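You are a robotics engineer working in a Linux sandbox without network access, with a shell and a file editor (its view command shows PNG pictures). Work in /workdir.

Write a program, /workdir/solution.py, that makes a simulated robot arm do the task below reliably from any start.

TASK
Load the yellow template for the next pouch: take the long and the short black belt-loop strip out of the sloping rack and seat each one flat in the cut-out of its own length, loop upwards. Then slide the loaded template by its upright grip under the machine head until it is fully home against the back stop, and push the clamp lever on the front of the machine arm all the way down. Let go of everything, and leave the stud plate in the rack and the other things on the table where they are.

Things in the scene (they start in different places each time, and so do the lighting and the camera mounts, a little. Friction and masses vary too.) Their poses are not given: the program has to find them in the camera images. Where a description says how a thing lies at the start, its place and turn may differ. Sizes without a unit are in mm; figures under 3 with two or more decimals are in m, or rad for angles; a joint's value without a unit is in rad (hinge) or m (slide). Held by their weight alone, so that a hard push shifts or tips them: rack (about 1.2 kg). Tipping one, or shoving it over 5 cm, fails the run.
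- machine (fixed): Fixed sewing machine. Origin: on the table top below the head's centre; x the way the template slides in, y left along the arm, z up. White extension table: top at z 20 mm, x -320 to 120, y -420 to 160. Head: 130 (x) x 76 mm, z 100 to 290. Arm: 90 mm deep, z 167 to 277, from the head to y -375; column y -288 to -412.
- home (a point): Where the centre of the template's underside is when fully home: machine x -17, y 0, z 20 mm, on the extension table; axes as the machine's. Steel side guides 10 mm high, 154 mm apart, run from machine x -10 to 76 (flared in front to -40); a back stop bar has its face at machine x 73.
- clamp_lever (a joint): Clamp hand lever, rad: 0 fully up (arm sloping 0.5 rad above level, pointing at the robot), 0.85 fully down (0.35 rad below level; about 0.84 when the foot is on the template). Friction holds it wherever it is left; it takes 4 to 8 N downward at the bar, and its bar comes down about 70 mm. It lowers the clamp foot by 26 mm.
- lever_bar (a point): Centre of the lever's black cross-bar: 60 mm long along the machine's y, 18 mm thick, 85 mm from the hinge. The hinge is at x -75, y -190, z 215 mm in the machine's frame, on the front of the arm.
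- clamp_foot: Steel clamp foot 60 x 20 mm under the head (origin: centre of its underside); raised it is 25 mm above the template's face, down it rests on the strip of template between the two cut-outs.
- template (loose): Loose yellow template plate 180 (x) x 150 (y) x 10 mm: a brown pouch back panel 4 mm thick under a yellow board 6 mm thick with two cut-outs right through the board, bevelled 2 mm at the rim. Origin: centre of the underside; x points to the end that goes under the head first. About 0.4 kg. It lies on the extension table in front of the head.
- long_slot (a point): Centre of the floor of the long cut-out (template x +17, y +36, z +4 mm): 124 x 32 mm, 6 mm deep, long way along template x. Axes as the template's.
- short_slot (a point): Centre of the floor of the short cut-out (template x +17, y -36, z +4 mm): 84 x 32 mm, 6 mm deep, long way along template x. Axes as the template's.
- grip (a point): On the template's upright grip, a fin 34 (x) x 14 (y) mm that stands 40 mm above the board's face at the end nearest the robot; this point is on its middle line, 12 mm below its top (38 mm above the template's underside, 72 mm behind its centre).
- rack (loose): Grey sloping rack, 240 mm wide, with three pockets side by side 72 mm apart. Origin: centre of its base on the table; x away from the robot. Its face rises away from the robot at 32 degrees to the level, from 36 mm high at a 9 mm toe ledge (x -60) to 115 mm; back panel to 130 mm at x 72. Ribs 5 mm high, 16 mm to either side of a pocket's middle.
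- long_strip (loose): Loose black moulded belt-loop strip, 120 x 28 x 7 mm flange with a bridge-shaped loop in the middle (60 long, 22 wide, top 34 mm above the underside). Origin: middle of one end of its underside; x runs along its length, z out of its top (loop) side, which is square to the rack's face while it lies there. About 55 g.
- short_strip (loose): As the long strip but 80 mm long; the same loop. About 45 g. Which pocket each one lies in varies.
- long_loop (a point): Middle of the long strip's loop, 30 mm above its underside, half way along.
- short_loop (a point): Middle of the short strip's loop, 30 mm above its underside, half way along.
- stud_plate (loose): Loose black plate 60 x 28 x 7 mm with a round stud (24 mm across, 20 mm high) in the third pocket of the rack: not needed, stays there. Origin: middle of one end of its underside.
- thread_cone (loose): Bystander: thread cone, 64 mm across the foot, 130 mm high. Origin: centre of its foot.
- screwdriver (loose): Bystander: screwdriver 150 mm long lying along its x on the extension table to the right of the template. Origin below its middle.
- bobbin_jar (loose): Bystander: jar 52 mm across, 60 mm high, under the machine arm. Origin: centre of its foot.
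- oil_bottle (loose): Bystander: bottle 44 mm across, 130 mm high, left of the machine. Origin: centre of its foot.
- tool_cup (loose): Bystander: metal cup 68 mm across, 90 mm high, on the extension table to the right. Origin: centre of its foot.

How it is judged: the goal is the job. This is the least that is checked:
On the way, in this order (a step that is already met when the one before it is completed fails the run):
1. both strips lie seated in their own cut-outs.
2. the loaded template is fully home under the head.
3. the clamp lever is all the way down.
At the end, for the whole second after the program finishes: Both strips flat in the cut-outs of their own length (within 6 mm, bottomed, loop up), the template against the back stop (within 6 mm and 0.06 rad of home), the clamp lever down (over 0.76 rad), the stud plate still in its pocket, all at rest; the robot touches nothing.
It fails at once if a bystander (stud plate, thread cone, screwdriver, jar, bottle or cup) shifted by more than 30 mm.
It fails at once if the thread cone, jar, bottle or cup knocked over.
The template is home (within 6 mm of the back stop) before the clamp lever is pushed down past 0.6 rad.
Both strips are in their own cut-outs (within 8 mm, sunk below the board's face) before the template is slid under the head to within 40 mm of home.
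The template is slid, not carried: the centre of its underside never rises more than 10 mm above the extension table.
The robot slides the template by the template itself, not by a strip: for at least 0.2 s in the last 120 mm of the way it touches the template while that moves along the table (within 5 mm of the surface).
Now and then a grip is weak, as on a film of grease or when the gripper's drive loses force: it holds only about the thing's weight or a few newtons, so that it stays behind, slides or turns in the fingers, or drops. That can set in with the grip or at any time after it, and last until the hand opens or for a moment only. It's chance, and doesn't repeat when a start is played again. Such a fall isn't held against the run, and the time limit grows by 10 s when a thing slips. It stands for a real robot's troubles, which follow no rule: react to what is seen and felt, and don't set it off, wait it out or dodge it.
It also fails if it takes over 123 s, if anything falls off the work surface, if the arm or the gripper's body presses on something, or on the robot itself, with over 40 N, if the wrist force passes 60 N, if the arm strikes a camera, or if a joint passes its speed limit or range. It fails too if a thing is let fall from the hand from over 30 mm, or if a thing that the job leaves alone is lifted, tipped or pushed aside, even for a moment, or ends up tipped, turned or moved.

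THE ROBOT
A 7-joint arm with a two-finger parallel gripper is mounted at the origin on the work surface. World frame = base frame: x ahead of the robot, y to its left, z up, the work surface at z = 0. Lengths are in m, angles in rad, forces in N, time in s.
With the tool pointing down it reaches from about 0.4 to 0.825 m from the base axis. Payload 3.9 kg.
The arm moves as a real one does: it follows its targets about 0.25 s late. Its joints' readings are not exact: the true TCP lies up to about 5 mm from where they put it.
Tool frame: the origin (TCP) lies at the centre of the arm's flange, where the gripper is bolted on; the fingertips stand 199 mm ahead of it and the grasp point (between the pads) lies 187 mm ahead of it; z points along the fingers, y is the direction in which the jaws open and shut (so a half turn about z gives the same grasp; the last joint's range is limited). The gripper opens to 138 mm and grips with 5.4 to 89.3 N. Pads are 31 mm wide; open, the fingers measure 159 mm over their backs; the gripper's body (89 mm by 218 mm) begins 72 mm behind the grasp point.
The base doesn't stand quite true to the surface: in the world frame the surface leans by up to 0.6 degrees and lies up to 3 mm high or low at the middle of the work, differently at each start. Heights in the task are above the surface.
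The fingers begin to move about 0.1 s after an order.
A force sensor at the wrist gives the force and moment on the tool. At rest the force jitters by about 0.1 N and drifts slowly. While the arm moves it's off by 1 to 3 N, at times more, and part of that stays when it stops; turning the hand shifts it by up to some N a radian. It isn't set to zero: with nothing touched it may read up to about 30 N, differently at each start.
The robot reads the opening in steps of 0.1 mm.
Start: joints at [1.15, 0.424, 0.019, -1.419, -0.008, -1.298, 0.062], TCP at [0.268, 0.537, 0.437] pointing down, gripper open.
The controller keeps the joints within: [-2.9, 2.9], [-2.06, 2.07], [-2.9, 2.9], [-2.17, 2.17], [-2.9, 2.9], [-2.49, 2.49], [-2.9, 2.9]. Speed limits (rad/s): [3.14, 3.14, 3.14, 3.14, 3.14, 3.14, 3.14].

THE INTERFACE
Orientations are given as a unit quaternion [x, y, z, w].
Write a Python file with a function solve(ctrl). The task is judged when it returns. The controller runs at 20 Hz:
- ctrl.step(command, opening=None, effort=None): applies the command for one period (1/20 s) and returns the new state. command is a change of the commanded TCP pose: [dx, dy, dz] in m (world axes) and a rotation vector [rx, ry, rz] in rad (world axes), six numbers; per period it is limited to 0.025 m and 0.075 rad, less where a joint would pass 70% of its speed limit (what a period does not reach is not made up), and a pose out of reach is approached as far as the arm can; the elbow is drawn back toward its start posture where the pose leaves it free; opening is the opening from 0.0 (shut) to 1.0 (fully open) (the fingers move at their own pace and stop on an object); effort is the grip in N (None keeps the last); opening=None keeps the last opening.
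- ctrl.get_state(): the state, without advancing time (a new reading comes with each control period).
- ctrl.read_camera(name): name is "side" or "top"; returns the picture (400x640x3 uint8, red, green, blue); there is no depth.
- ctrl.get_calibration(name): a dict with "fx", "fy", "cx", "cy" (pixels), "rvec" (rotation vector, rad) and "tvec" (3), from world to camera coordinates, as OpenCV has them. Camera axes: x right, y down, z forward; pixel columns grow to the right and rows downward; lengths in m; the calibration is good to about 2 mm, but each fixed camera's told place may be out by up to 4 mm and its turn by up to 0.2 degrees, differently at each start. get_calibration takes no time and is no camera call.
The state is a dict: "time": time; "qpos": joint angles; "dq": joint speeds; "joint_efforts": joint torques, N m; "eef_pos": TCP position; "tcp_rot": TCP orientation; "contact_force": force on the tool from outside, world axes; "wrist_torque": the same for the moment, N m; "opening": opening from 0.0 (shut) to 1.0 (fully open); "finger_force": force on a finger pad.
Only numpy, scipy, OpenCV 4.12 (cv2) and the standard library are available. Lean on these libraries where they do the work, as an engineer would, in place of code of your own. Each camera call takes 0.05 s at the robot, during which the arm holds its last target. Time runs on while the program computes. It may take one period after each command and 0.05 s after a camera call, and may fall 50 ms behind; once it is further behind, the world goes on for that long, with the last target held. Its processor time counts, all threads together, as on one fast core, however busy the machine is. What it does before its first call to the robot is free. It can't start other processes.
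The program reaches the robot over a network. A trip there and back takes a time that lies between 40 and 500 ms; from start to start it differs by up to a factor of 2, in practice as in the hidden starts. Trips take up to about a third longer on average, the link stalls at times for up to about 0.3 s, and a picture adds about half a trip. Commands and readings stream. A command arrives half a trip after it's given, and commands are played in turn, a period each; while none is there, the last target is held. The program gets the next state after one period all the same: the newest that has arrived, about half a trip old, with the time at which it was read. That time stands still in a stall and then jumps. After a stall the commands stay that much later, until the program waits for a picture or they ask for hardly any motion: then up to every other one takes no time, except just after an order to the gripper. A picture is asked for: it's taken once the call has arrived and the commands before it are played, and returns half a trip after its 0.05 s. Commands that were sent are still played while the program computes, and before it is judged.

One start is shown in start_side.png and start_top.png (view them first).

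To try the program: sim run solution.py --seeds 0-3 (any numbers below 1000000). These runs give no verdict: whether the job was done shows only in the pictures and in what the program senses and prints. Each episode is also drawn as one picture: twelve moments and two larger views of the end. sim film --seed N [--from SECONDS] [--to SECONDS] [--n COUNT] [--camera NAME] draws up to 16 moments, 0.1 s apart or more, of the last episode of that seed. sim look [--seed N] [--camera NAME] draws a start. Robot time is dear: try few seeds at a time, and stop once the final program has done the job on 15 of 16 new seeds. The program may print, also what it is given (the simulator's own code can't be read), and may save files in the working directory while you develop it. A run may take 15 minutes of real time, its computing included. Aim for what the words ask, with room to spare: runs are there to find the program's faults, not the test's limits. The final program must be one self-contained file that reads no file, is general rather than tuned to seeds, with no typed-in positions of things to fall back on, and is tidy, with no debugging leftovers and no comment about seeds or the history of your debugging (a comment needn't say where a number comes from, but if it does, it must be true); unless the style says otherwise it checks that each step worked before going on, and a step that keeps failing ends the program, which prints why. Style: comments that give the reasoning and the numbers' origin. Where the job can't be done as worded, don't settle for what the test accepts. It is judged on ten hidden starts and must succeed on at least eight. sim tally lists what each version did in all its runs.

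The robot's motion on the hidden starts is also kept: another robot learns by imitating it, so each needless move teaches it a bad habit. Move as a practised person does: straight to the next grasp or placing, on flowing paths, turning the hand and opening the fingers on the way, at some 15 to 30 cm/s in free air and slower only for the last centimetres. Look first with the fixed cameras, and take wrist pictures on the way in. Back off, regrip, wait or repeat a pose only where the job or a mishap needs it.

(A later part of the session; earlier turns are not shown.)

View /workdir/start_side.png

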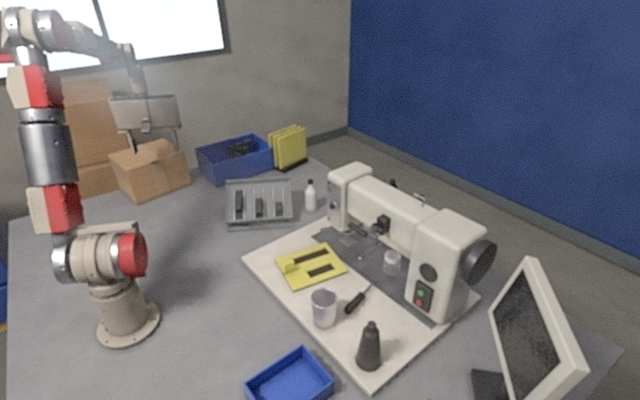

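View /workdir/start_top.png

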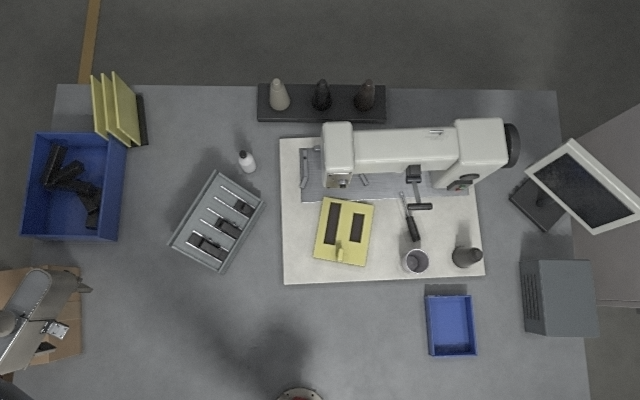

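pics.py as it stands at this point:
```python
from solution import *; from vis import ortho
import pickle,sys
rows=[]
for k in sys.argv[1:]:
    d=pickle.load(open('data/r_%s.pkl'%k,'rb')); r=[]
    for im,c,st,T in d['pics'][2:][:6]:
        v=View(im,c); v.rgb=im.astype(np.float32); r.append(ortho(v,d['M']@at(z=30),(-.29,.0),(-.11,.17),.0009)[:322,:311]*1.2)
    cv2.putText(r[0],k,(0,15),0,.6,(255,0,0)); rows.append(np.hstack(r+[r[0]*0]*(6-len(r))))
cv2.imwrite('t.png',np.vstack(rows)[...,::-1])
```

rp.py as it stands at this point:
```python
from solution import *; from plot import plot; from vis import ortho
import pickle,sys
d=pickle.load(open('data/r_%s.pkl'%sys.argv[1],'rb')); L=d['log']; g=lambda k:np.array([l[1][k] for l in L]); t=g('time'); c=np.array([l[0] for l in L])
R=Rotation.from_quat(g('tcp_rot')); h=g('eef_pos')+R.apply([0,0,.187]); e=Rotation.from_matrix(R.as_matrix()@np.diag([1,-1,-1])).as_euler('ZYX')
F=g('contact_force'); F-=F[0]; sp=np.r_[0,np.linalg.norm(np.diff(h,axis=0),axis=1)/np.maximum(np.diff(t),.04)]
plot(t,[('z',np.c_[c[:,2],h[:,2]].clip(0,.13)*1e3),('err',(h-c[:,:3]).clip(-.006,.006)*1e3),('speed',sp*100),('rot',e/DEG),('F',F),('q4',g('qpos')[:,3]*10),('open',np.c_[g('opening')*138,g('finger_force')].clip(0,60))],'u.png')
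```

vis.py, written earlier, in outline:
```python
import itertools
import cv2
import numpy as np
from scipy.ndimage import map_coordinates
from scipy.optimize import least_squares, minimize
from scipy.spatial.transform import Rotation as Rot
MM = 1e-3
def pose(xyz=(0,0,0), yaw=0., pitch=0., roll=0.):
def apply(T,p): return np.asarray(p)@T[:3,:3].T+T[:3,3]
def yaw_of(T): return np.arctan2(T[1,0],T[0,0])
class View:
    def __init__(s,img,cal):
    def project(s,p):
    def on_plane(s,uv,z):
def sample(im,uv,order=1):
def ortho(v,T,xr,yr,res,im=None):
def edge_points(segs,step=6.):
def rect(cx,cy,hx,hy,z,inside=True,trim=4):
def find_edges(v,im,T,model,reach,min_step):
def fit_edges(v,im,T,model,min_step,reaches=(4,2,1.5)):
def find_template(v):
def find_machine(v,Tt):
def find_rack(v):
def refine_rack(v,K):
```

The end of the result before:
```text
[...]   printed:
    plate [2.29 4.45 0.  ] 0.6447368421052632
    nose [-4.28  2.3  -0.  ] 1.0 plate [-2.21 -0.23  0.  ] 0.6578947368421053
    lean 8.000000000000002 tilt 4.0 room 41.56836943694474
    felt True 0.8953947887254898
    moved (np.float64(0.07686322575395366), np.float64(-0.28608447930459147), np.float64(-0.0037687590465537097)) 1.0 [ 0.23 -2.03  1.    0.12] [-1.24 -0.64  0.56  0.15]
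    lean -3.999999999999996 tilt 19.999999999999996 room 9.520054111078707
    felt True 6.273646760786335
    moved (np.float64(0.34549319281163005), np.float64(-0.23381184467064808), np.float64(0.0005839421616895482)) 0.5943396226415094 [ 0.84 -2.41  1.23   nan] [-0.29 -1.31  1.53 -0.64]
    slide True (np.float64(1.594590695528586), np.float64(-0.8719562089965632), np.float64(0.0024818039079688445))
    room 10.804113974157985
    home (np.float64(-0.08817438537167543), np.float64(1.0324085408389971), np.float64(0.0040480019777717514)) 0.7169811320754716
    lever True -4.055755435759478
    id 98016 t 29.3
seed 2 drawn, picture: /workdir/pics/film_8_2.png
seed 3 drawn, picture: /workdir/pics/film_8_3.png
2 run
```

```bash
cd /workdir; python3 pics.py 2579 98016 2>&1 | grep -v WARN; python3 rp.py 98016; cp u.png s.png; python3 rp.py 2579; sim tally
```

View /workdir/t.png

View /workdir/u.png

View /workdir/s.png

View /workdir/pics/film_8_3.png

```text
version 1, grab.py: 4 runs, on seeds 0-3; peak wrist force 1 N, highest fall 0 mm, largest shift of a thing to be left alone 0 mm
version 2, x.py: 2 runs, on seeds 2-3; peak wrist force 28 N, highest fall 0 mm, largest shift of a thing to be left alone 5 mm
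version 3, x.py: 2 runs, on seeds 2-3; peak wrist force 32 N, highest fall 0 mm, largest shift of a thing to be left alone 1 mm
The program as it stands hasn't run.
```

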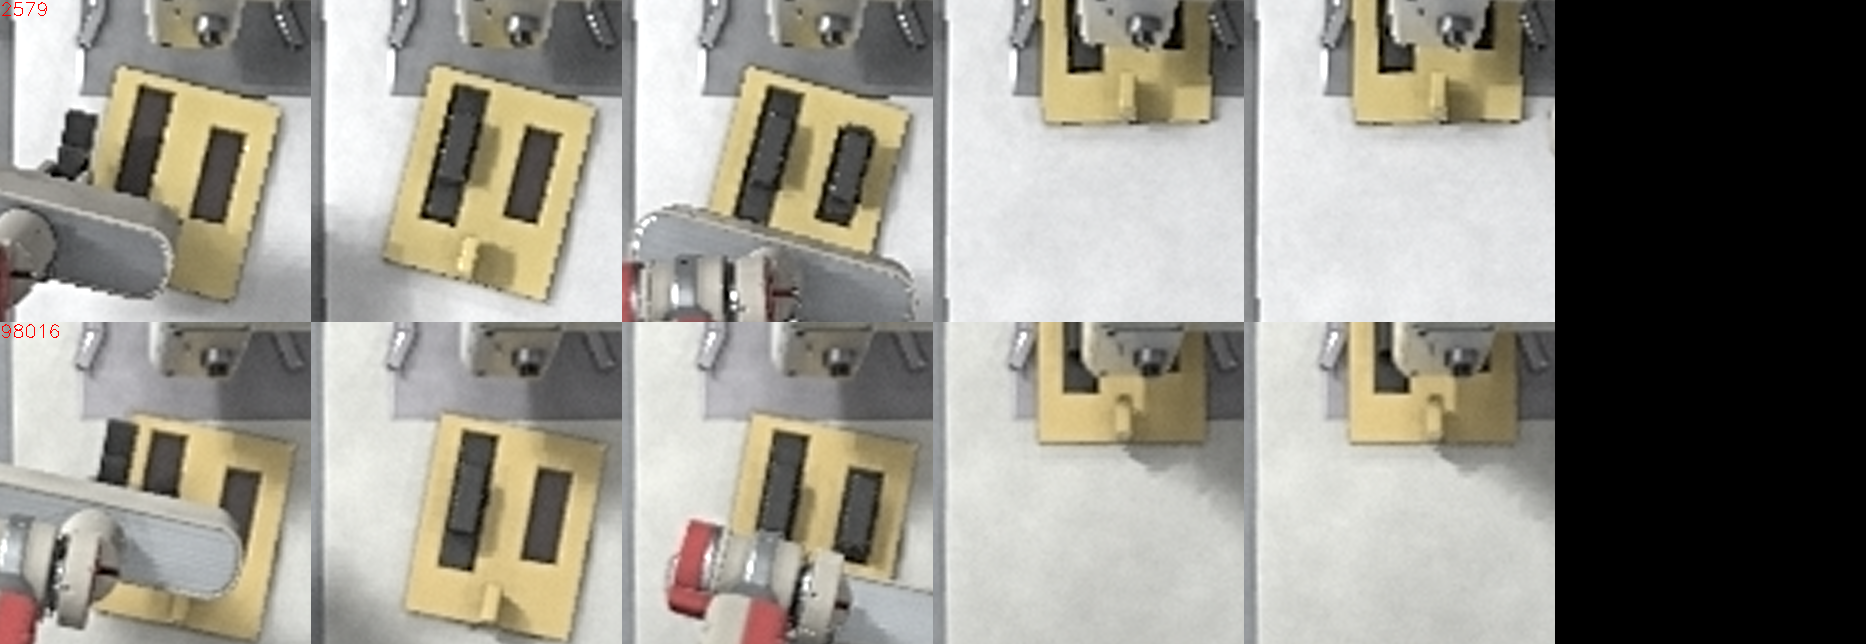

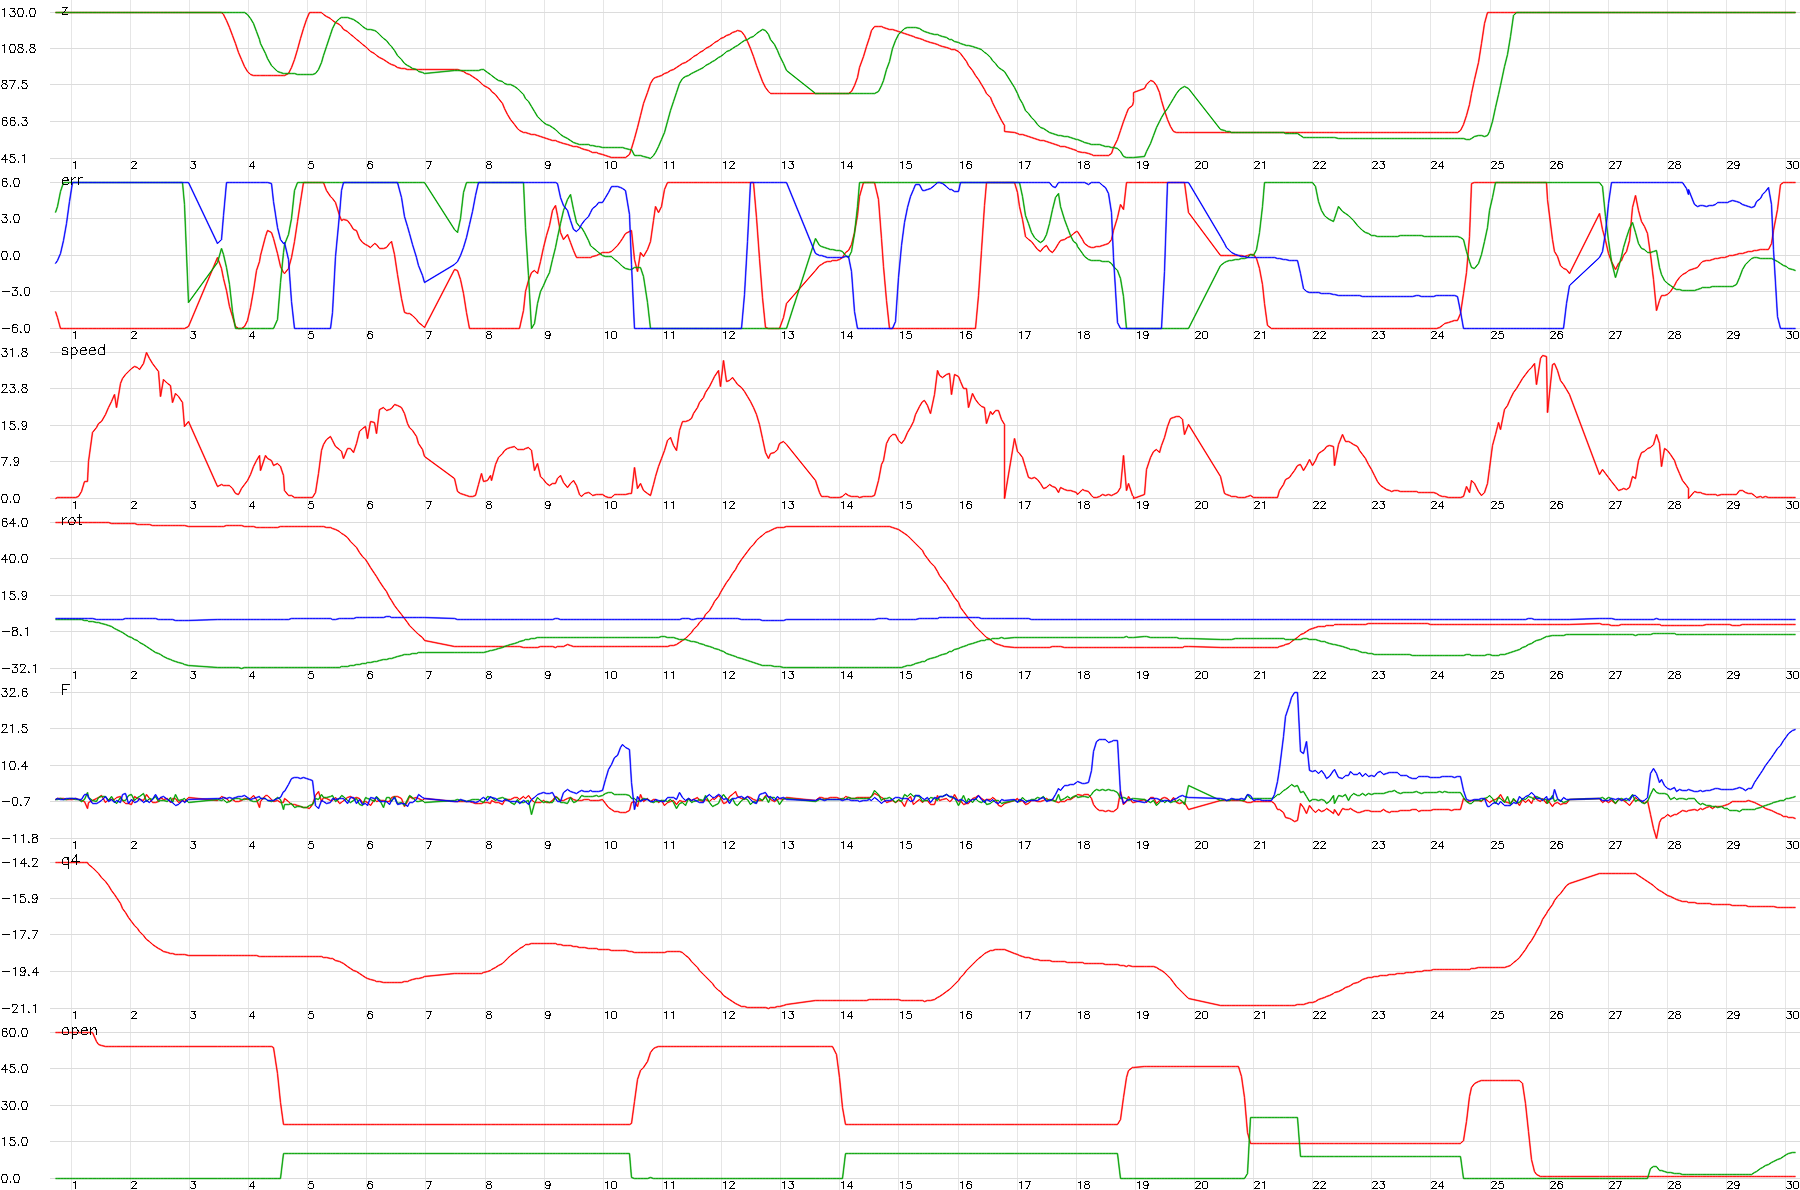

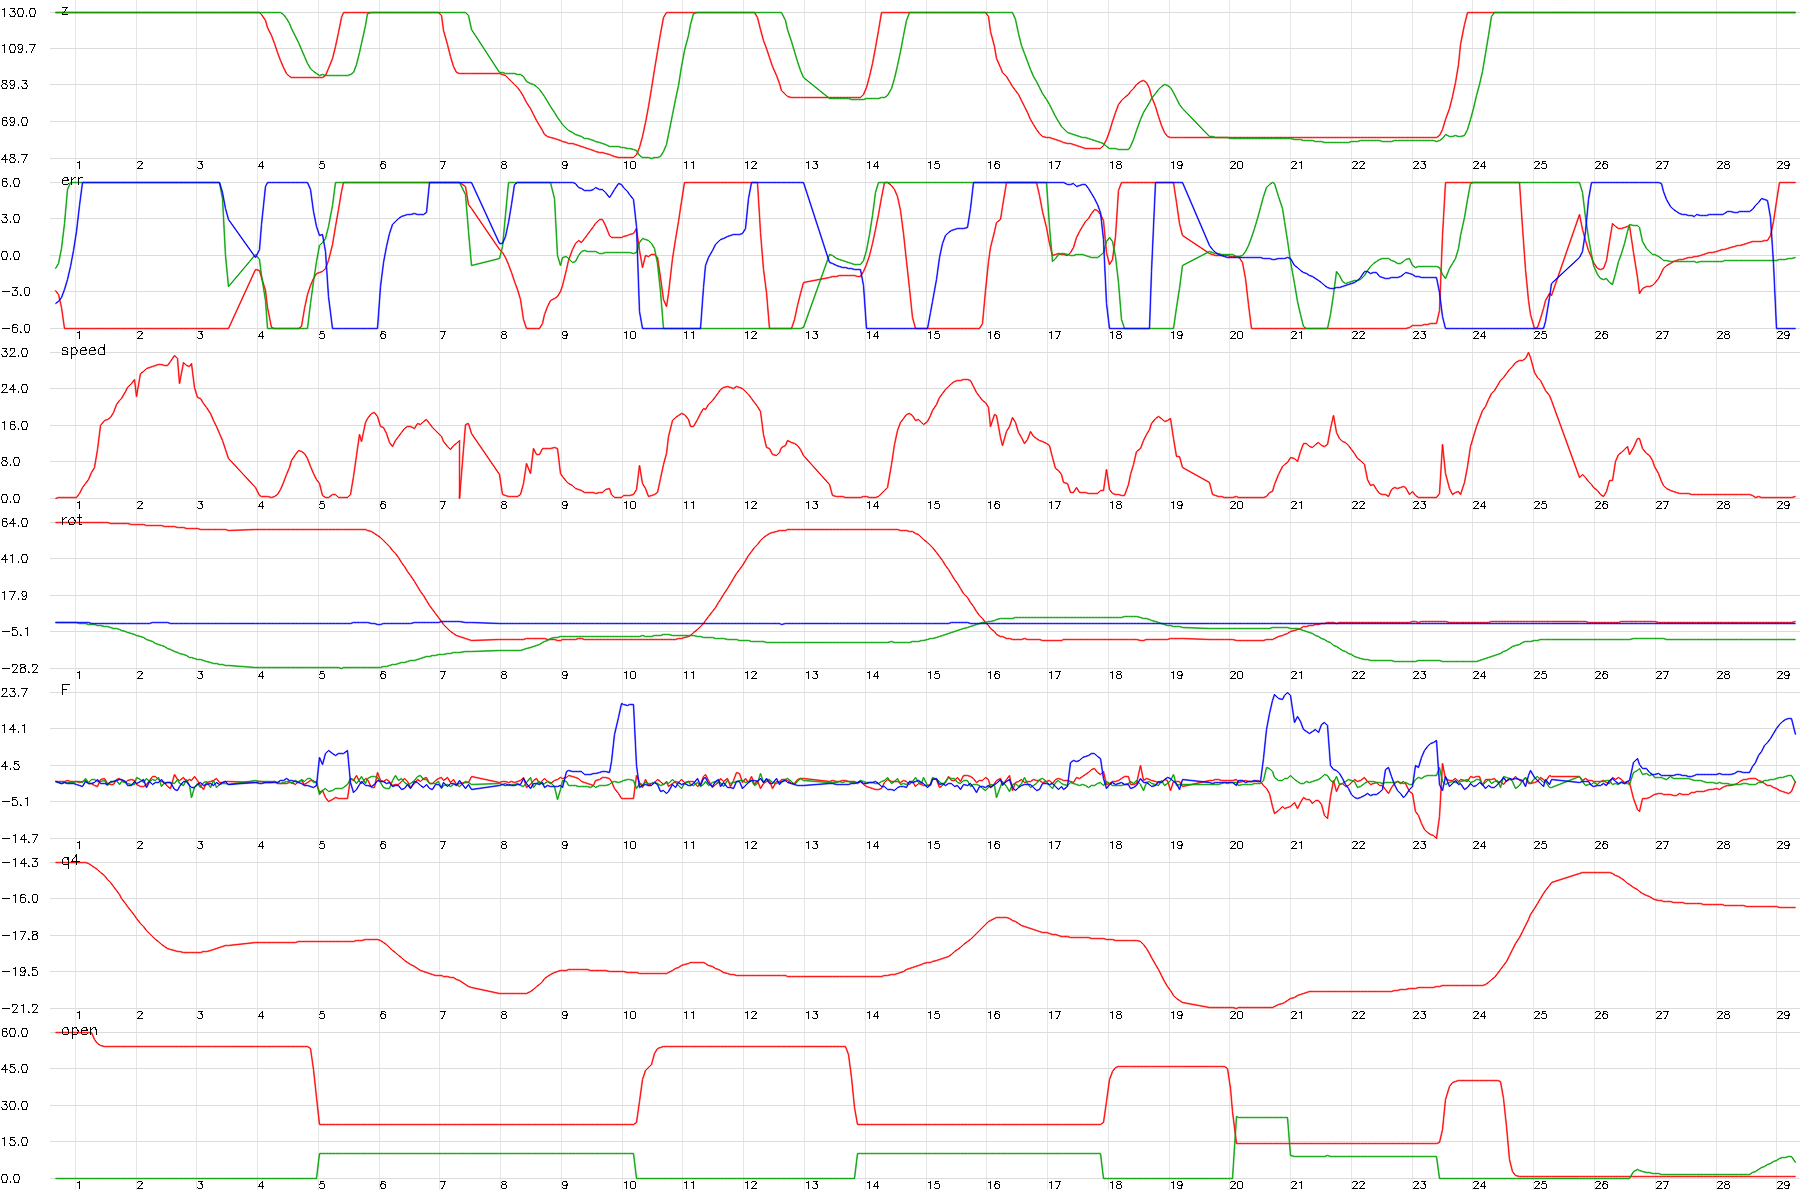

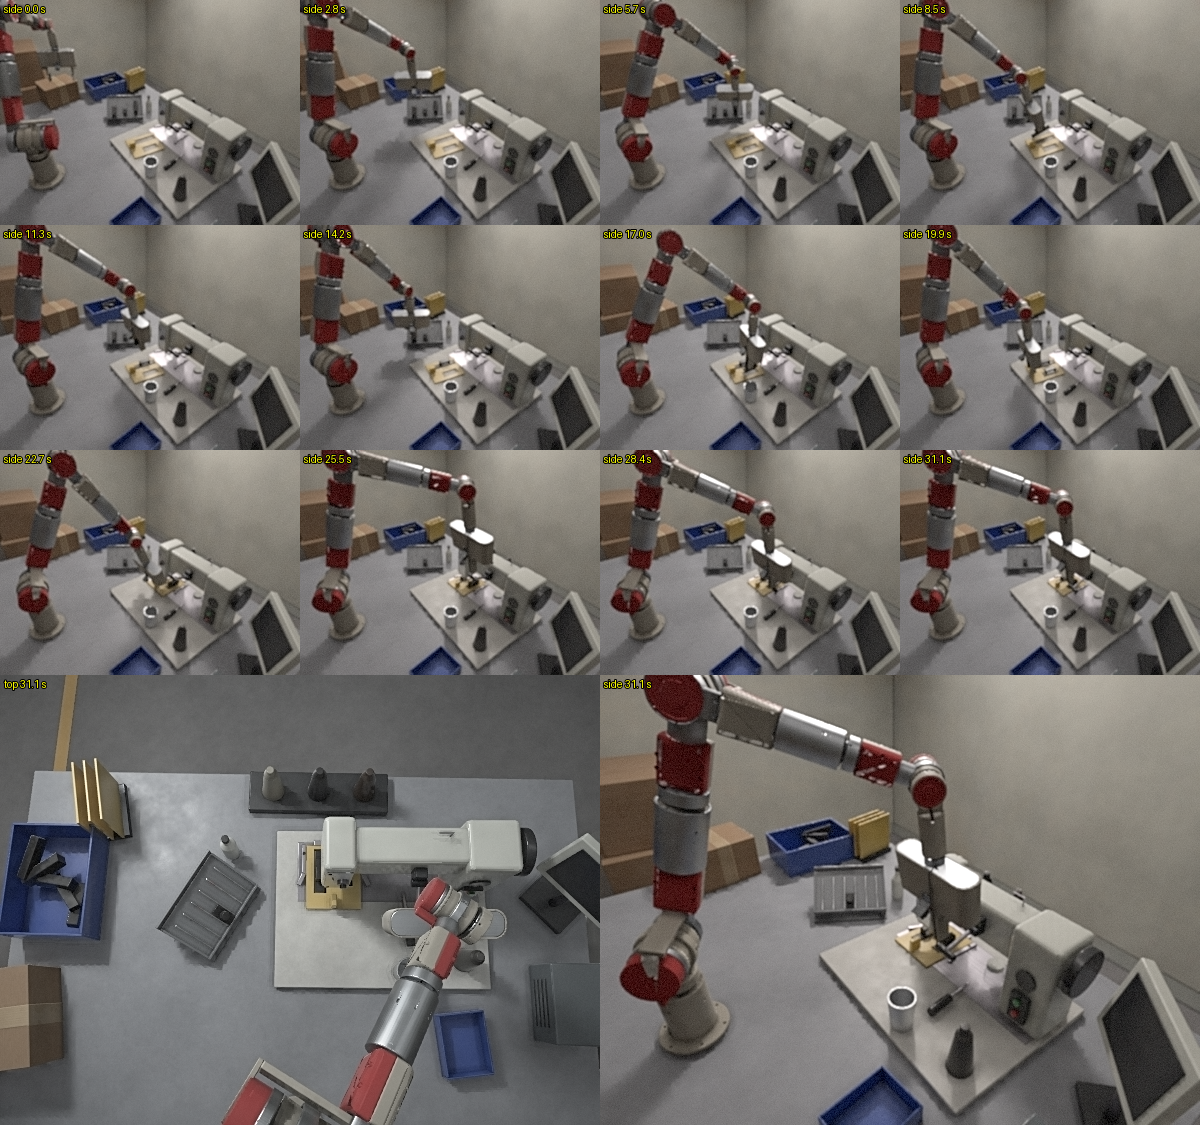

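```bash
cd /workdir; cat > rz.py <<'E'
from solution import *; from plot import plot
import pickle,sys
d=pickle.load(open('data/r_%s.pkl'%sys.argv[1],'rb')); L=[l for l in d['log'] if float(sys.argv[2])<l[1]['time']<float(sys.argv[3])]; g=lambda k:np.array([l[1][k] for l in L]); t=g('time'); c=np.array([l[0] for l in L])
R=Rotation.from_quat(g('tcp_rot')); h=g('eef_pos')+R.apply([0,0,.187]); e=Rotation.from_matrix(R.as_matrix()@np.diag([1,-1,-1])).as_euler('ZYX'); F=g('contact_force')-d['log'][0][1]['contact_force']
np.set_printoptions(precision=1,suppress=True,linewidth=200)
for i in range(0,len(t),int(sys.argv[4]) if len(sys.argv)>4 else 1): print('%.2f'%t[i],(c[i,:3]-c[-1,:3])*1e3,(h[i]-c[-1,:3])*1e3,(e[i]-c[-1,3:])*1e3,F[i],g('qpos')[i]*1e3-g('qpos')[-1]*1e3)
E
python3 rz.py 2579 6.6 10.3; echo; python3 rz.py 2579 15.8 18.5; python3 - <<'E' 2>&1 | grep -v WARN
from solution import *; from vis import ortho
import pickle
r=[]
for k in (2579,98016):
    d=pickle.load(open('data/r_%s.pkl'%k,'rb')); v=View(*d['pics'][0][:2]); B=find_bottle(v,d['M'],d['K']); print(relative(d['K'],B))
    for i in (2,3,4):
        im,c,st,T=d['pics'][i]; v=View(im,c); v.rgb=im.astype(np.float32); r.append(ortho(v,T@at(z=10),(-.1,.11),(-.09,.12),.0004)[:520,:520]*1.3)
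cv2.imwrite('t.png',np.vstack([np.hstack(r[:3]),np.hstack(r[3:])])[...,::-1])
E
```

View /workdir/t.png

```text
6.63 [-31.8  66.3  51.5] [-36.5 130.6  54.6] [ 317.7 -200.2   22.4] [-2.2 -1.9 -1.2] [ 460.6 -101.1 -239.8 -148.8  229.3  186.9 -282.3]
6.68 [-31.9  64.3  51.2] [-36.7 122.5  53.5] [ 274.3 -194.8   21. ] [-0.7 -0.1 -2.1] [ 472.6  -88.4 -265.4 -145.3  229.4  178.8 -244.7]
6.72 [-31.9  63.2  51. ] [-36.7 116.1  52.8] [ 240.3 -190.7   19.8] [ 0.8  1.1 -1.1] [ 480.7  -78.2 -284.4 -141.9  229.4  171.8 -215.5]
6.78 [-31.9  63.1  51. ] [-37.  108.8  51.8] [ 202.  -185.8   18.1] [ 0.2  0.4 -1. ] [ 488.2  -66.7 -304.7 -138.1  229.4  163.1 -183. ]
6.83 [-31.9  63.1  51. ] [-37.3 101.1  50.8] [ 159.9 -180.5   17.1] [ 0.5 -0.7 -0.2] [ 494.4  -54.5 -325.  -133.9  230.4  153.3 -148.7]
6.88 [-31.9  63.1  51. ] [-37.5  96.2  50.1] [ 132.4 -177.1   16.7] [ 0.2 -0.7  1.3] [ 497.5  -46.6 -337.2 -131.   231.2  146.8 -126.5]
6.93 [-31.9  63.1  51. ] [-37.7  90.1  49.3] [  98.2 -173.1   16. ] [-0.3 -0.3  0.5] [ 500.1  -37.  -351.3 -127.2  231.7  138.5  -98.9]
6.98 [-31.9  63.1  51. ] [-37.9  85.6  48.7] [  73.  -170.1   15.7] [ 0.1 -1.2  0.2] [ 501.2  -30.2 -360.8 -124.5  231.7  132.4  -78.3]
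7.48 [-31.9  63.1  51. ] [-33.2  65.1  50.2] [   1.3 -172.5    2.6] [-0.6 -0.3 -0.6] [ 492.7  -10.3 -385.6 -110.6  203.5  118.3   -2.5]
7.54 [-31.7  62.5  50.8] [-33.   64.4  50.3] [   0.6 -172.7    1.7] [-0.8 -0.2 -0.6] [ 491.7  -10.1 -385.6 -110.4  201.7  118.3   -0.9]
7.58 [-30.9  60.9  50.4] [-32.8  64.   50.4] [   0.3 -172.9    1.2] [-0.6 -0.3 -0.2] [ 491.1  -10.  -385.6 -110.3  200.7  118.3   -0.2]
7.63 [-29.6  58.5  49.8] [-32.7  63.6  50.4] [   0.  -173.     0.7] [-0.7 -0.4 -0.5] [ 490.6   -9.9 -385.6 -110.1  199.8  118.3    0.4]
7.68 [-28.   55.2  49. ] [-32.7  63.3  50.4] [  -0.1 -173.1    0.4] [-0.7 -0.6 -0.6] [ 490.3   -9.8 -385.6 -110.   199.2  118.3    0.8]
7.74 [-26.   51.3  48. ] [-32.6  63.1  50.5] [  -0.2 -173.2    0.1] [-0.7 -0.3 -0.8] [ 490.    -9.8 -385.6 -109.9  198.8  118.3    1. ]
7.78 [-23.8  46.9  46.9] [-32.5  63.   50.5] [  -0.2 -173.3   -0. ] [-1.  -0.2 -0.8] [ 489.8   -9.8 -385.5 -109.9  198.5  118.3    1.2]
7.84 [-21.3  42.1  45.7] [-32.4  62.7  50.6] [  -0.3 -173.3   -0.3] [-1.4 -0.  -1.1] [ 489.1   -9.8 -385.4 -109.6  197.7  118.2    1.4]
7.88 [-18.8  37.   44.4] [-32.   61.6  50.8] [  -1.2 -173.8   -0.9] [-1.4 -0.  -0.7] [ 487.    -9.7 -385.3 -109.   196.7  118.1    1.5]
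7.94 [-16.1  31.8  43.1] [-30.8  58.8  51.1] [  -3.8 -173.9   -1.9] [-1.2 -0.8  0.2] [ 480.    -9.9 -383.7 -107.   193.8  116.9    1.5]
7.97 [-13.5  26.6  41.7] [-30.3  57.5  50.8] [  -4.2 -171.5   -2.7] [-0.9 -0.9  0.5] [ 473.9   -9.8 -380.4 -105.1  191.9  114.4    0.5]
8.04 [-10.9  21.6  40.4] [-29.6  55.7  49.2] [  -2.8 -162.6   -3.7] [-1.   0.9 -0.4] [ 457.6   -9.7 -369.3  -99.8  188.8  106.1   -4.5]
8.09 [-8.5 16.7 39.2] [-28.6  53.7  48. ] [  -1.8 -155.    -4.3] [-1.2  0.6  0.8] [ 442.2   -9.7 -359.4  -94.5  185.9   98.6   -9.4]
8.12 [-6.2 12.3 38.1] [-27.9  52.5  47.4] [  -1.5 -150.9   -4.6] [-0.5  0.4  0.6] [ 433.4   -9.7 -354.   -91.2  184.4   94.2  -12.2]
8.18 [-4.2  8.3 36.5] [-25.8  48.3  45.9] [  -1.2 -138.4   -5.2] [-0.9 -0.3  0.1] [ 405.9   -9.7 -337.9  -81.   180.    80.2  -21.3]
8.23 [-2.5  5.  34.2] [-23.8  44.5  44.9] [  -1.3 -127.7   -5.4] [-1.1  0.1 -0.3] [ 381.9   -9.6 -324.3  -71.8  176.3   67.7  -29.3]
8.29 [-1.2  2.4 31.3] [-21.2  39.5  43.8] [  -1.7 -114.3   -5. ] [-1.5  0.4 -0.7] [ 351.2   -9.5 -306.9  -59.6  171.6   51.2  -39.4]
8.33 [-0.4  0.7 28.2] [-19.2  35.7  43.2] [  -2.2 -104.3   -4.5] [-0.5  0.1 -0.1] [ 328.1   -9.5 -293.9  -50.   168.    38.5  -46.8]
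8.38 [-0.   0.  25.1] [-16.6  31.   42.6] [ -2.8 -92.2  -3.5] [-0.2  0.  -0.5] [ 299.7   -9.5 -277.9  -37.9  163.3   22.6  -55.6]
8.43 [ 0.   0.  22.1] [-14.   26.2  42.2] [ -3.4 -80.2  -2.3] [ 0.  -0.9 -0.7] [ 271.4   -9.2 -261.9  -25.4  158.5    6.4  -64.1]
8.49 [ 0.   0.  19.4] [-10.9  20.6  41.2] [ -3.9 -66.4  -1.8] [ 0.5 -1.6 -0.7] [ 239.1   -7.3 -243.4  -10.8  152.7  -11.9  -73.4]
8.54 [ 0.  0. 17.] [-8.6 16.  40. ] [ -4.4 -54.4  -1.6] [ 0.4 -0.1 -0.6] [ 212.7   -4.9 -228.     1.   147.9  -26.7  -80.5]
8.58 [ 0.   0.  15.3] [-6.8 12.1 38.8] [ -5.  -45.3  -1.4] [-0.1 -0.9 -1.4] [ 191.8   -2.6 -215.5   10.   144.   -37.5  -85.7]
8.64 [ 0.   0.  14.5] [-4.6  6.8 36.6] [ -6.8 -33.9  -1.3] [ 0.9 -1.  -0.3] [ 164.2    1.2 -198.9   20.7  139.   -49.6  -91.8]
8.69 [ 0.   0.  14.5] [-3.   2.2 34.4] [ -9.5 -25.9  -1.2] [ 0.3 -0.6 -0.7] [ 142.3    4.5 -185.5   27.5  134.9  -56.5  -95.5]
8.73 [ 0.  0. 14.] [-2.1 -1.7 32.3] [-12.8 -20.4  -1.1] [ 1.2 -0.5 -1.7] [ 125.3    7.2 -175.2   31.4  131.7  -59.7  -97.6]
8.78 [ 0.   0.  13.5] [-1.4 -6.1 29.8] [-14.6 -16.   -3. ] [-0.  -4.7 -0.2] [ 109.3   10.3 -165.3   33.7  126.4  -60.5  -99. ]
8.84 [ 0.  0. 13.] [-1.3 -5.6 26.4] [-12.5  -9.6  -1.9] [-0.9 -1.3  0.6] [  98.    13.  -152.    34.6  123.1  -60.8  -99.1]
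8.88 [ 0.   0.  12.5] [-1.5 -4.  23.7] [-8.9 -4.6 -1.2] [-1.   0.5  1.3] [  92.3   15.1 -142.6   34.6  120.9  -60.8  -99.3]
8.93 [ 0.  0. 12.] [-0.5 -3.  21.9] [ 5.7 -3.5 -3.3] [-0.9 -0.5  1.8] [  86.6   16.4 -133.4   34.9  116.2  -57.9 -108.4]
8.98 [ 0.   0.  11.5] [ 0.6 -2.5 20.3] [ 4.6 -4.  -2.2] [-0.5 -0.9  2.1] [  81.3   17.4 -125.3   34.8  112.   -53.8 -103.1]
9.04 [ 0.  0. 11.] [ 1.6 -1.9 18.9] [ 3.8 -4.1 -1. ] [-1.1 -0.8  1.8] [  75.7   17.8 -116.7   34.7  107.   -50.3  -97.5]
9.08 [ 0.   0.  10.5] [ 2.4 -1.4 18.3] [ 3.7 -4.7 -0.4] [-1.1 -1.   1.7] [  72.5   17.8 -111.2   34.6  103.1  -47.9  -93.5]
9.14 [ 0.  0. 10.] [ 3.7 -0.4 17.5] [ 4.2 -5.9  0.7] [-0.5 -1.1  1.9] [  68.7   17.8 -103.7   34.8   97.8  -44.4  -87.9]
9.19 [0.  0.  9.5] [ 4.1  0.6 16.3] [-6.1 -6.3  3.7] [0.8 0.5 0.2] [ 65.9  17.9 -97.5  33.3  94.1 -40.4 -73.2]
9.23 [0. 0. 9.] [ 3.2  1.5 14.9] [-3.2 -4.4  2.8] [ 0.4  0.6 -0.6] [ 64.3  17.9 -92.5  31.   90.1 -38.7 -71.2]
9.28 [0.  0.  8.5] [ 1.8  2.6 13.2] [ 1.  -1.4  0.8] [-0.4 -0.9 -0.7] [ 63.1  18.  -87.1  27.9  84.8 -37.2 -68.7]
9.33 [0. 0. 8.] [ 1.3  3.6 12.1] [ 5.3 -0.4 -0.7] [-0.3 -0.9  2. ] [ 62.2  17.8 -82.2  25.6  79.5 -34.8 -66.2]
9.39 [0.  0.  7.5] [ 1.7  4.6 11.2] [17.3 -1.3 -3.4] [ 0.4 -1.2  2.9] [ 60.5  17.7 -76.5  24.1  73.5 -30.9 -70.7]
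9.44 [0. 0. 7.] [1.1 5.  9.8] [14.2  0.6 -2.6] [0.6 0.6 2.5] [ 57.   17.7 -70.8  22.1  69.9 -29.2 -64.4]
9.49 [0.  0.  6.5] [0.3 3.7 8.6] [ 1.9  2.1 -1.5] [-0.  -1.1  1.9] [ 52.2  17.7 -66.2  19.9  65.2 -27.4 -50.1]
9.54 [0. 0. 6.] [-0.2  2.6  7.9] [ 1.9  2.9 -2.2] [-0.3 -0.7  1.6] [ 47.5  16.9 -61.6  17.9  60.7 -25.7 -48.1]
9.59 [0.  0.  5.5] [-0.2  2.3  7.7] [ 1.7  2.7 -1.6] [-0.5  0.3  2.5] [ 43.4  15.4 -56.7  16.4  56.6 -23.8 -45.4]
9.63 [0. 0. 5.] [-0.2  2.2  7.5] [ 1.7  2.4 -1. ] [-0.4  1.   2.5] [ 40.3  14.1 -52.5  15.1  53.2 -22.2 -43. ]
9.68 [0.  0.  4.5] [-0.2  1.8  7.4] [ 1.3  2.1 -0.7] [-0.   0.8  2.4] [ 36.4  12.6 -47.9  13.6  48.8 -20.3 -39.7]
9.74 [0. 0. 4.] [-0.2  1.2  7.2] [ 0.6  1.6 -0.5] [0.  0.8 2.2] [ 32.   11.  -42.8  11.8  43.7 -18.1 -35.9]
9.79 [0.  0.  3.5] [-0.2  0.8  7. ] [ 0.2  1.2 -0.3] [-0.4  0.9  2.5] [ 28.4   9.8 -38.5  10.4  39.4 -16.2 -32.6]
9.82 [0. 0. 3.] [-0.2  0.6  6.8] [ 0.   0.9 -0.1] [-0.3  0.9  2.4] [ 26.1   9.  -35.6   9.6  36.7 -15.  -30.5]
9.88 [0.  0.  2.5] [-0.1  0.3  6.5] [-0.2  0.4  0.1] [-0.3  1.2  2.4] [ 22.4   7.8 -30.6   8.1  31.9 -12.7 -26.7]
9.93 [0. 0. 2.] [0.  0.2 6.3] [-0.2  0.1  0.2] [-0.5  0.8  2.4] [ 19.8   7.1 -27.1   7.1  28.5 -11.1 -24.1]
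9.99 [0.  0.  1.5] [ 0.2 -0.   5.8] [-0.2 -0.5  0.2] [-0.1  1.   2.7] [ 15.8   6.2 -21.7   5.5  23.2  -8.4 -19.8]
10.04 [0. 0. 1.] [ 0.2 -0.1  5.7] [-0.2 -0.6  0.4] [-1.3  1.7  6.1] [ 13.1   5.1 -17.8   4.5  19.2  -7.2 -16.6]
10.09 [0.  0.  0.5] [ 0.2 -0.1  5.7] [-0.2 -0.7  0.6] [-2.4  1.9  9.1] [ 10.5   3.9 -14.1   3.5  15.3  -6.3 -13.4]
10.14 [0. 0. 0.] [ 0.3 -0.1  5.6] [-0.3 -1.   0.7] [-3.2  1.9 10.7] [  7.9   2.8 -10.4   2.6  11.4  -5.2 -10.1]
10.19 [0. 0. 0.] [ 0.5 -0.4  5.6] [-0.9 -1.8  1. ] [-3.8  1.6 12.7] [ 5.3  1.8 -6.9  1.6  7.6 -3.5 -6.6]
10.23 [0. 0. 0.] [ 0.8 -0.5  5.6] [-1.3 -2.6  1.2] [-3.8  1.3 13.3] [ 3.   1.  -4.   1.   4.4 -2.1 -3.7]
10.29 [0. 0. 0.] [ 1.1 -0.8  5.5] [-1.7 -3.7  1.4] [-4.2  1.4 15.7] [0. 0. 0. 0. 0. 0. 0.]

15.85 [  6.2 106.6  62.3] [-24.8 226.3  67.7] [ 664.  -166.4   16.7] [-0.6  0.7  0.7] [ 319.6 -191.7   75.1 -118.6   69.7  101.9 -360.3]
15.88 [ 8.6 96.9 61.9] [-22.5 217.7  67.3] [ 629.2 -157.4   16.9] [-0.3  0.4  0.7] [ 324.3 -184.5   55.2 -110.2   63.9   91.3 -332.2]
15.93 [10.9 88.  61.4] [-19.  204.7  66.6] [ 577.3 -144.1   17.1] [1.4 0.5 0.2] [ 328.8 -173.3   27.4  -96.9   56.8   74.7 -292.1]
16.00 [12.6 79.  60.6] [-14.5 187.6  65.8] [ 509.2 -126.6   17.1] [-0.6 -1.9 -0.5] [ 330.4 -157.7   -5.6  -78.    50.1   51.4 -242.6]
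16.05 [13.6 69.9 59.1] [-11.2 175.4  65.2] [ 460.  -113.9   16.7] [-0.3 -0.7 -0. ] [ 329.3 -145.8  -27.6  -63.1   46.7   33.3 -208.3]
16.10 [14.1 60.8 57.2] [ -8.1 163.9  64.6] [ 412.4 -101.4   16.8] [-1.5  1.2 -0.2] [ 325.8 -133.8  -46.3  -47.9   44.9   15.  -176.3]
16.15 [14.1 52.1 54.9] [ -5.  152.4  64.1] [366.  -89.4  16.6] [-1.5 -1.  -1.3] [ 319.8 -121.8  -62.7  -32.4   43.8   -3.4 -146.4]
16.18 [13.5 43.9 52.4] [ -3.  144.9  63.8] [335.9 -81.7  16.3] [-1.3  0.1 -0.7] [ 314.6 -114.   -72.4  -22.1   43.4  -15.5 -127.6]
16.24 [12.5 36.5 49.7] [  0.4 132.1  63.2] [285.2 -68.8  15.8] [ 0.3 -1.  -0. ] [ 303.8 -100.7  -86.9   -4.2   43.1  -36.3  -96.8]
16.29 [11.1 30.  46.8] [  3.1 121.7  62.7] [244.4 -58.4  15.4] [ 0.5  0.1 -0.2] [293.1 -89.9 -96.9  10.6  43.2 -53.3 -72.5]
16.35 [ 9.3 24.7 44. ] [  6.  110.2  62.1] [200.7 -47.4  14.6] [ 1.2 -0.6  1.2] [ 279.   -78.1 -105.7   26.8   43.2  -71.4  -47.4]
16.39 [ 7.5 19.9 41.2] [  7.8 102.   61.5] [172.1 -40.1  13.8] [ 0.3 -1.1 -0.2] [ 267.8  -70.4 -110.4   37.    43.2  -82.8  -32. ]
16.45 [ 5.7 15.2 38.5] [ 9.8 90.8 60.2] [135.8 -31.   12.5] [-0.4 -0.3 -1. ] [ 250.8  -60.4 -114.8   49.3   43.3  -96.3  -14. ]
16.48 [ 4.1 10.8 36. ] [10.7 84.4 59.3] [117.2 -26.3  11.6] [-0.1 -1.5 -0.1] [ 240.4  -55.2 -116.4   55.    43.2 -102.5   -5.9]
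16.55 [ 2.6  7.  33.7] [11.7 72.1 57.1] [ 84.2 -18.1  10.2] [-0.  -1.4 -0.6] [ 218.6  -46.2 -117.4   63.4   43.9 -111.3    5.9]
16.59 [ 1.5  3.9 30.7] [11.8 64.7 55.4] [ 66.4 -13.9   9.7] [ 0.4 -0.8  0. ] [ 204.9  -41.5 -117.2   66.4   44.9 -114.4   10.2]
16.64 [ 0.6  1.6 27.2] [11.4 55.5 53.4] [ 47.7 -10.3   8.5] [-0.  -0.4 -0.9] [ 188.5  -37.  -117.3   67.8   45.9 -115.6   12.3]
16.69 [ 0.1  0.3 23.7] [10.4 46.2 51.5] [31.4 -6.9  7.2] [-2.  -0.3 -1.2] [ 171.3  -33.9 -116.3   67.6   46.2 -115.9   12.3]
16.73 [ 0.   0.  20.6] [ 9.9 39.3 50.1] [19.9 -4.9  7.2] [-2.3 -1.3 -0.2] [ 156.1  -31.8 -113.3   67.6   46.6 -115.5   11. ]
16.79 [ 0.   0.  17.7] [10.8 30.2 48.7] [ 8.7 -6.8  8.1] [-1.2 -0.9 -0.4] [ 134.8  -30.  -107.6   67.6   46.8 -110.4    5.5]
16.79 [ 0.   0.  15.4] [10.8 30.2 48.7] [ 8.7 -6.8  8.1] [-1.2 -0.9 -0.4] [ 134.8  -30.  -107.6   67.6   46.8 -110.4    5.5]
16.79 [ 0.   0.  13.9] [10.8 30.2 48.7] [ 8.7 -6.8  8.1] [-1.2 -0.9 -0.4] [ 134.8  -30.  -107.6   67.6   46.8 -110.4    5.5]
16.95 [ 0.   0.  13.5] [ 6.6 12.3 39.7] [-3.2 -5.3  6.2] [-0.4 -0.3 -0.1] [ 89.5 -24.6 -90.8  52.1  46.9 -88.3 -15.4]
17.00 [ 0.  0. 13.] [ 5.1  9.1 36. ] [-3.2 -4.1  5.3] [ 0.2 -0.8 -1.1] [ 79.  -22.  -84.7  46.1  46.8 -79.9 -21.4]
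17.04 [ 0.   0.  12.5] [ 4.   6.7 33. ] [-3.7 -3.4  4.7] [-0.6 -0.6 -0.1] [ 70.9 -19.6 -80.   41.3  46.8 -72.8 -25.4]
17.08 [ 0.  0. 12.] [ 2.9  4.8 30. ] [-3.9 -2.3  4. ] [-0.4  0.4 -0.5] [ 64.2 -17.  -75.7  37.   46.7 -66.4 -28.7]
17.15 [ 0.   0.  11.5] [ 1.6  3.2 26.2] [-3.4 -0.6  3.4] [-1.6 -0.4 -1.1] [ 56.7 -13.6 -70.   31.5  46.8 -58.5 -32.5]
17.19 [ 0.  0. 11.] [ 1.3  2.6 24.4] [-2.9 -0.6  3.2] [-1.3 -0.6 -0.5] [ 53.3 -11.9 -67.   29.1  46.6 -54.1 -33.9]
17.25 [ 0.   0.  10.5] [ 1.1  1.8 22.1] [-1.6 -0.9  2.4] [-0.3 -0.1 -0.4] [ 49.1  -9.5 -62.9  26.1  45.3 -47.8 -35.2]
17.29 [ 0.  0. 10.] [ 0.8  1.5 20.3] [-1.  -0.7  1.9] [-0.3 -0.1 -0.3] [ 46.4  -7.6 -60.   23.9  44.4 -43.6 -35.5]
17.34 [0.  0.  9.5] [ 0.5  1.2 18.3] [-0.2 -0.1  1.4] [-0.7  0.6 -0.4] [ 43.4  -5.6 -56.4  21.5  43.1 -39.3 -35.5]
17.40 [0. 0. 9.] [ 0.3  1.  16.5] [0.9 0.1 0.9] [-0.7  0.1  0.1] [ 40.2  -3.9 -52.5  19.2  41.4 -34.9 -35.3]
17.45 [0.  0.  8.5] [ 0.6  1.2 15.5] [-4.3 -0.6  2.3] [-0.4  0.7  0.5] [ 38.1  -3.2 -49.2  17.9  39.8 -31.5 -28.5]
17.49 [0. 0. 8.] [ 0.8  1.7 14.7] [-1.8 -1.2  1.8] [ 0.2 -0.4 -0.6] [ 37.3  -2.5 -46.7  16.8  37.9 -28.8 -28.4]
17.54 [0.  0.  7.5] [ 0.4  2.6 13.6] [ 1.4 -0.1  1. ] [-0.5  0.1 -0.4] [ 36.9  -1.8 -43.8  15.   35.6 -27.  -27.7]
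17.60 [0. 0. 7.] [ 0.2  3.7 12.6] [4.3 0.6 0.6] [-0.2 -0.5  0. ] [ 36.6  -1.3 -40.5  13.4  33.1 -24.9 -26.4]
17.65 [0.  0.  6.5] [ 0.5  4.7 12.1] [7.2 0.1 0.3] [-0.8 -0.7  1.3] [ 36.5  -1.1 -37.7  12.4  30.8 -22.8 -25.3]
17.69 [0. 0. 6.] [ 0.9  5.1 11.9] [13.8 -0.4 -0.2] [-0.9  1.4  3.2] [ 34.8  -1.4 -35.   12.1  29.5 -21.7 -30.4]
17.74 [0.  0.  5.5] [ 1.2  4.  11.6] [ 4.9 -1.5  1.2] [-0.6 -0.3  2.8] [ 31.4  -1.3 -32.6  11.5  27.3 -19.4 -21.4]
17.80 [0. 0. 5.] [ 1.3  2.9 11.3] [ 3.  -2.3  1.4] [-0.8  0.4  4. ] [ 27.6  -1.4 -29.9  10.5  25.  -17.2 -19.3]
17.85 [0.  0.  4.5] [ 1.5  2.3 10.9] [ 2.4 -3.   1.5] [-0.2  0.8  4.2] [ 24.6  -1.4 -27.2   9.7  23.  -15.2 -18. ]
17.90 [0. 0. 4.] [ 1.5  1.6 10.4] [ 1.9 -3.5  1.2] [-0.1  0.3  4.3] [ 21.8  -1.2 -24.8   9.   20.9 -13.4 -16.7]
17.95 [0.  0.  3.5] [1.7 1.1 9.9] [ 1.2 -4.   1.4] [0.6 0.9 4.6] [ 19.1  -0.8 -22.3   8.3  19.2 -11.4 -15.3]
18.00 [0. 0. 3.] [1.9 0.9 9.4] [ 1.  -4.4  1.5] [1.2 1.1 5.1] [ 16.8  -0.6 -19.7   7.6  17.3  -9.6 -13.9]
18.02 [0.  0.  2.5] [1.9 0.7 9.1] [ 0.8 -4.4  1.4] [1.3 0.5 5.3] [ 15.7  -0.4 -18.6   7.2  16.3  -8.8 -13.1]
18.10 [0. 0. 2.] [1.3 0.1 8.1] [ 0.3 -3.2  0.8] [1.2 0.9 4.7] [ 12.3   0.1 -15.4   5.5  13.4  -7.3 -11. ]
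18.14 [0.  0.  1.5] [ 1.  -0.2  7.5] [ 0.1 -2.6  0.5] [1.4 0.8 4.8] [ 10.6   0.4 -13.6   4.5  11.8  -6.4  -9.9]
18.20 [0. 0. 1.] [ 0.7 -0.4  6.8] [-0.  -2.   0.2] [1.5 0.4 5.1] [  8.4   0.8 -11.1   3.3   9.7  -5.   -8.3]
18.25 [0.  0.  0.5] [ 0.6 -0.4  6.5] [-0.1 -1.8  0.2] [0.2 1.4 8.7] [ 6.7  0.8 -9.   2.7  8.  -4.3 -6.8]
18.30 [0. 0. 0.] [ 0.6 -0.5  6.4] [-0.2 -1.8  0.3] [-1.7  2.4 14.5] [ 5.3  0.4 -7.2  2.3  6.2 -3.9 -5.3]
18.35 [0. 0. 0.] [ 0.7 -0.5  6.3] [-0.1 -1.8  0.4] [-2.9  2.9 17.5] [ 4.   0.1 -5.3  2.   4.5 -3.5 -3.9]
18.39 [0. 0. 0.] [ 0.7 -0.5  6.2] [-0.1 -1.9  0.4] [-3.5  2.7 18.1] [ 2.9 -0.1 -3.8  1.5  3.1 -2.8 -2.7]
18.44 [0. 0. 0.] [ 0.8 -0.5  5.7] [-0.1 -2.2  0.5] [-3.4  2.9 18.2] [ 1.4  0.2 -1.9  0.8  1.6 -1.3 -1.3]
18.49 [0. 0. 0.] [ 0.8 -0.5  5.5] [-0.2 -2.6  0.6] [-3.7  2.8 18.1] [0. 0. 0. 0. 0. 0. 0.]
(np.float64(-59.979397753688986), np.float64(-179.64473824647774), np.float64(-1.0624269189030233))
(np.float64(-92.20508780523834), np.float64(-26.458530407802883), np.float64(-1.0309315191653925))
```

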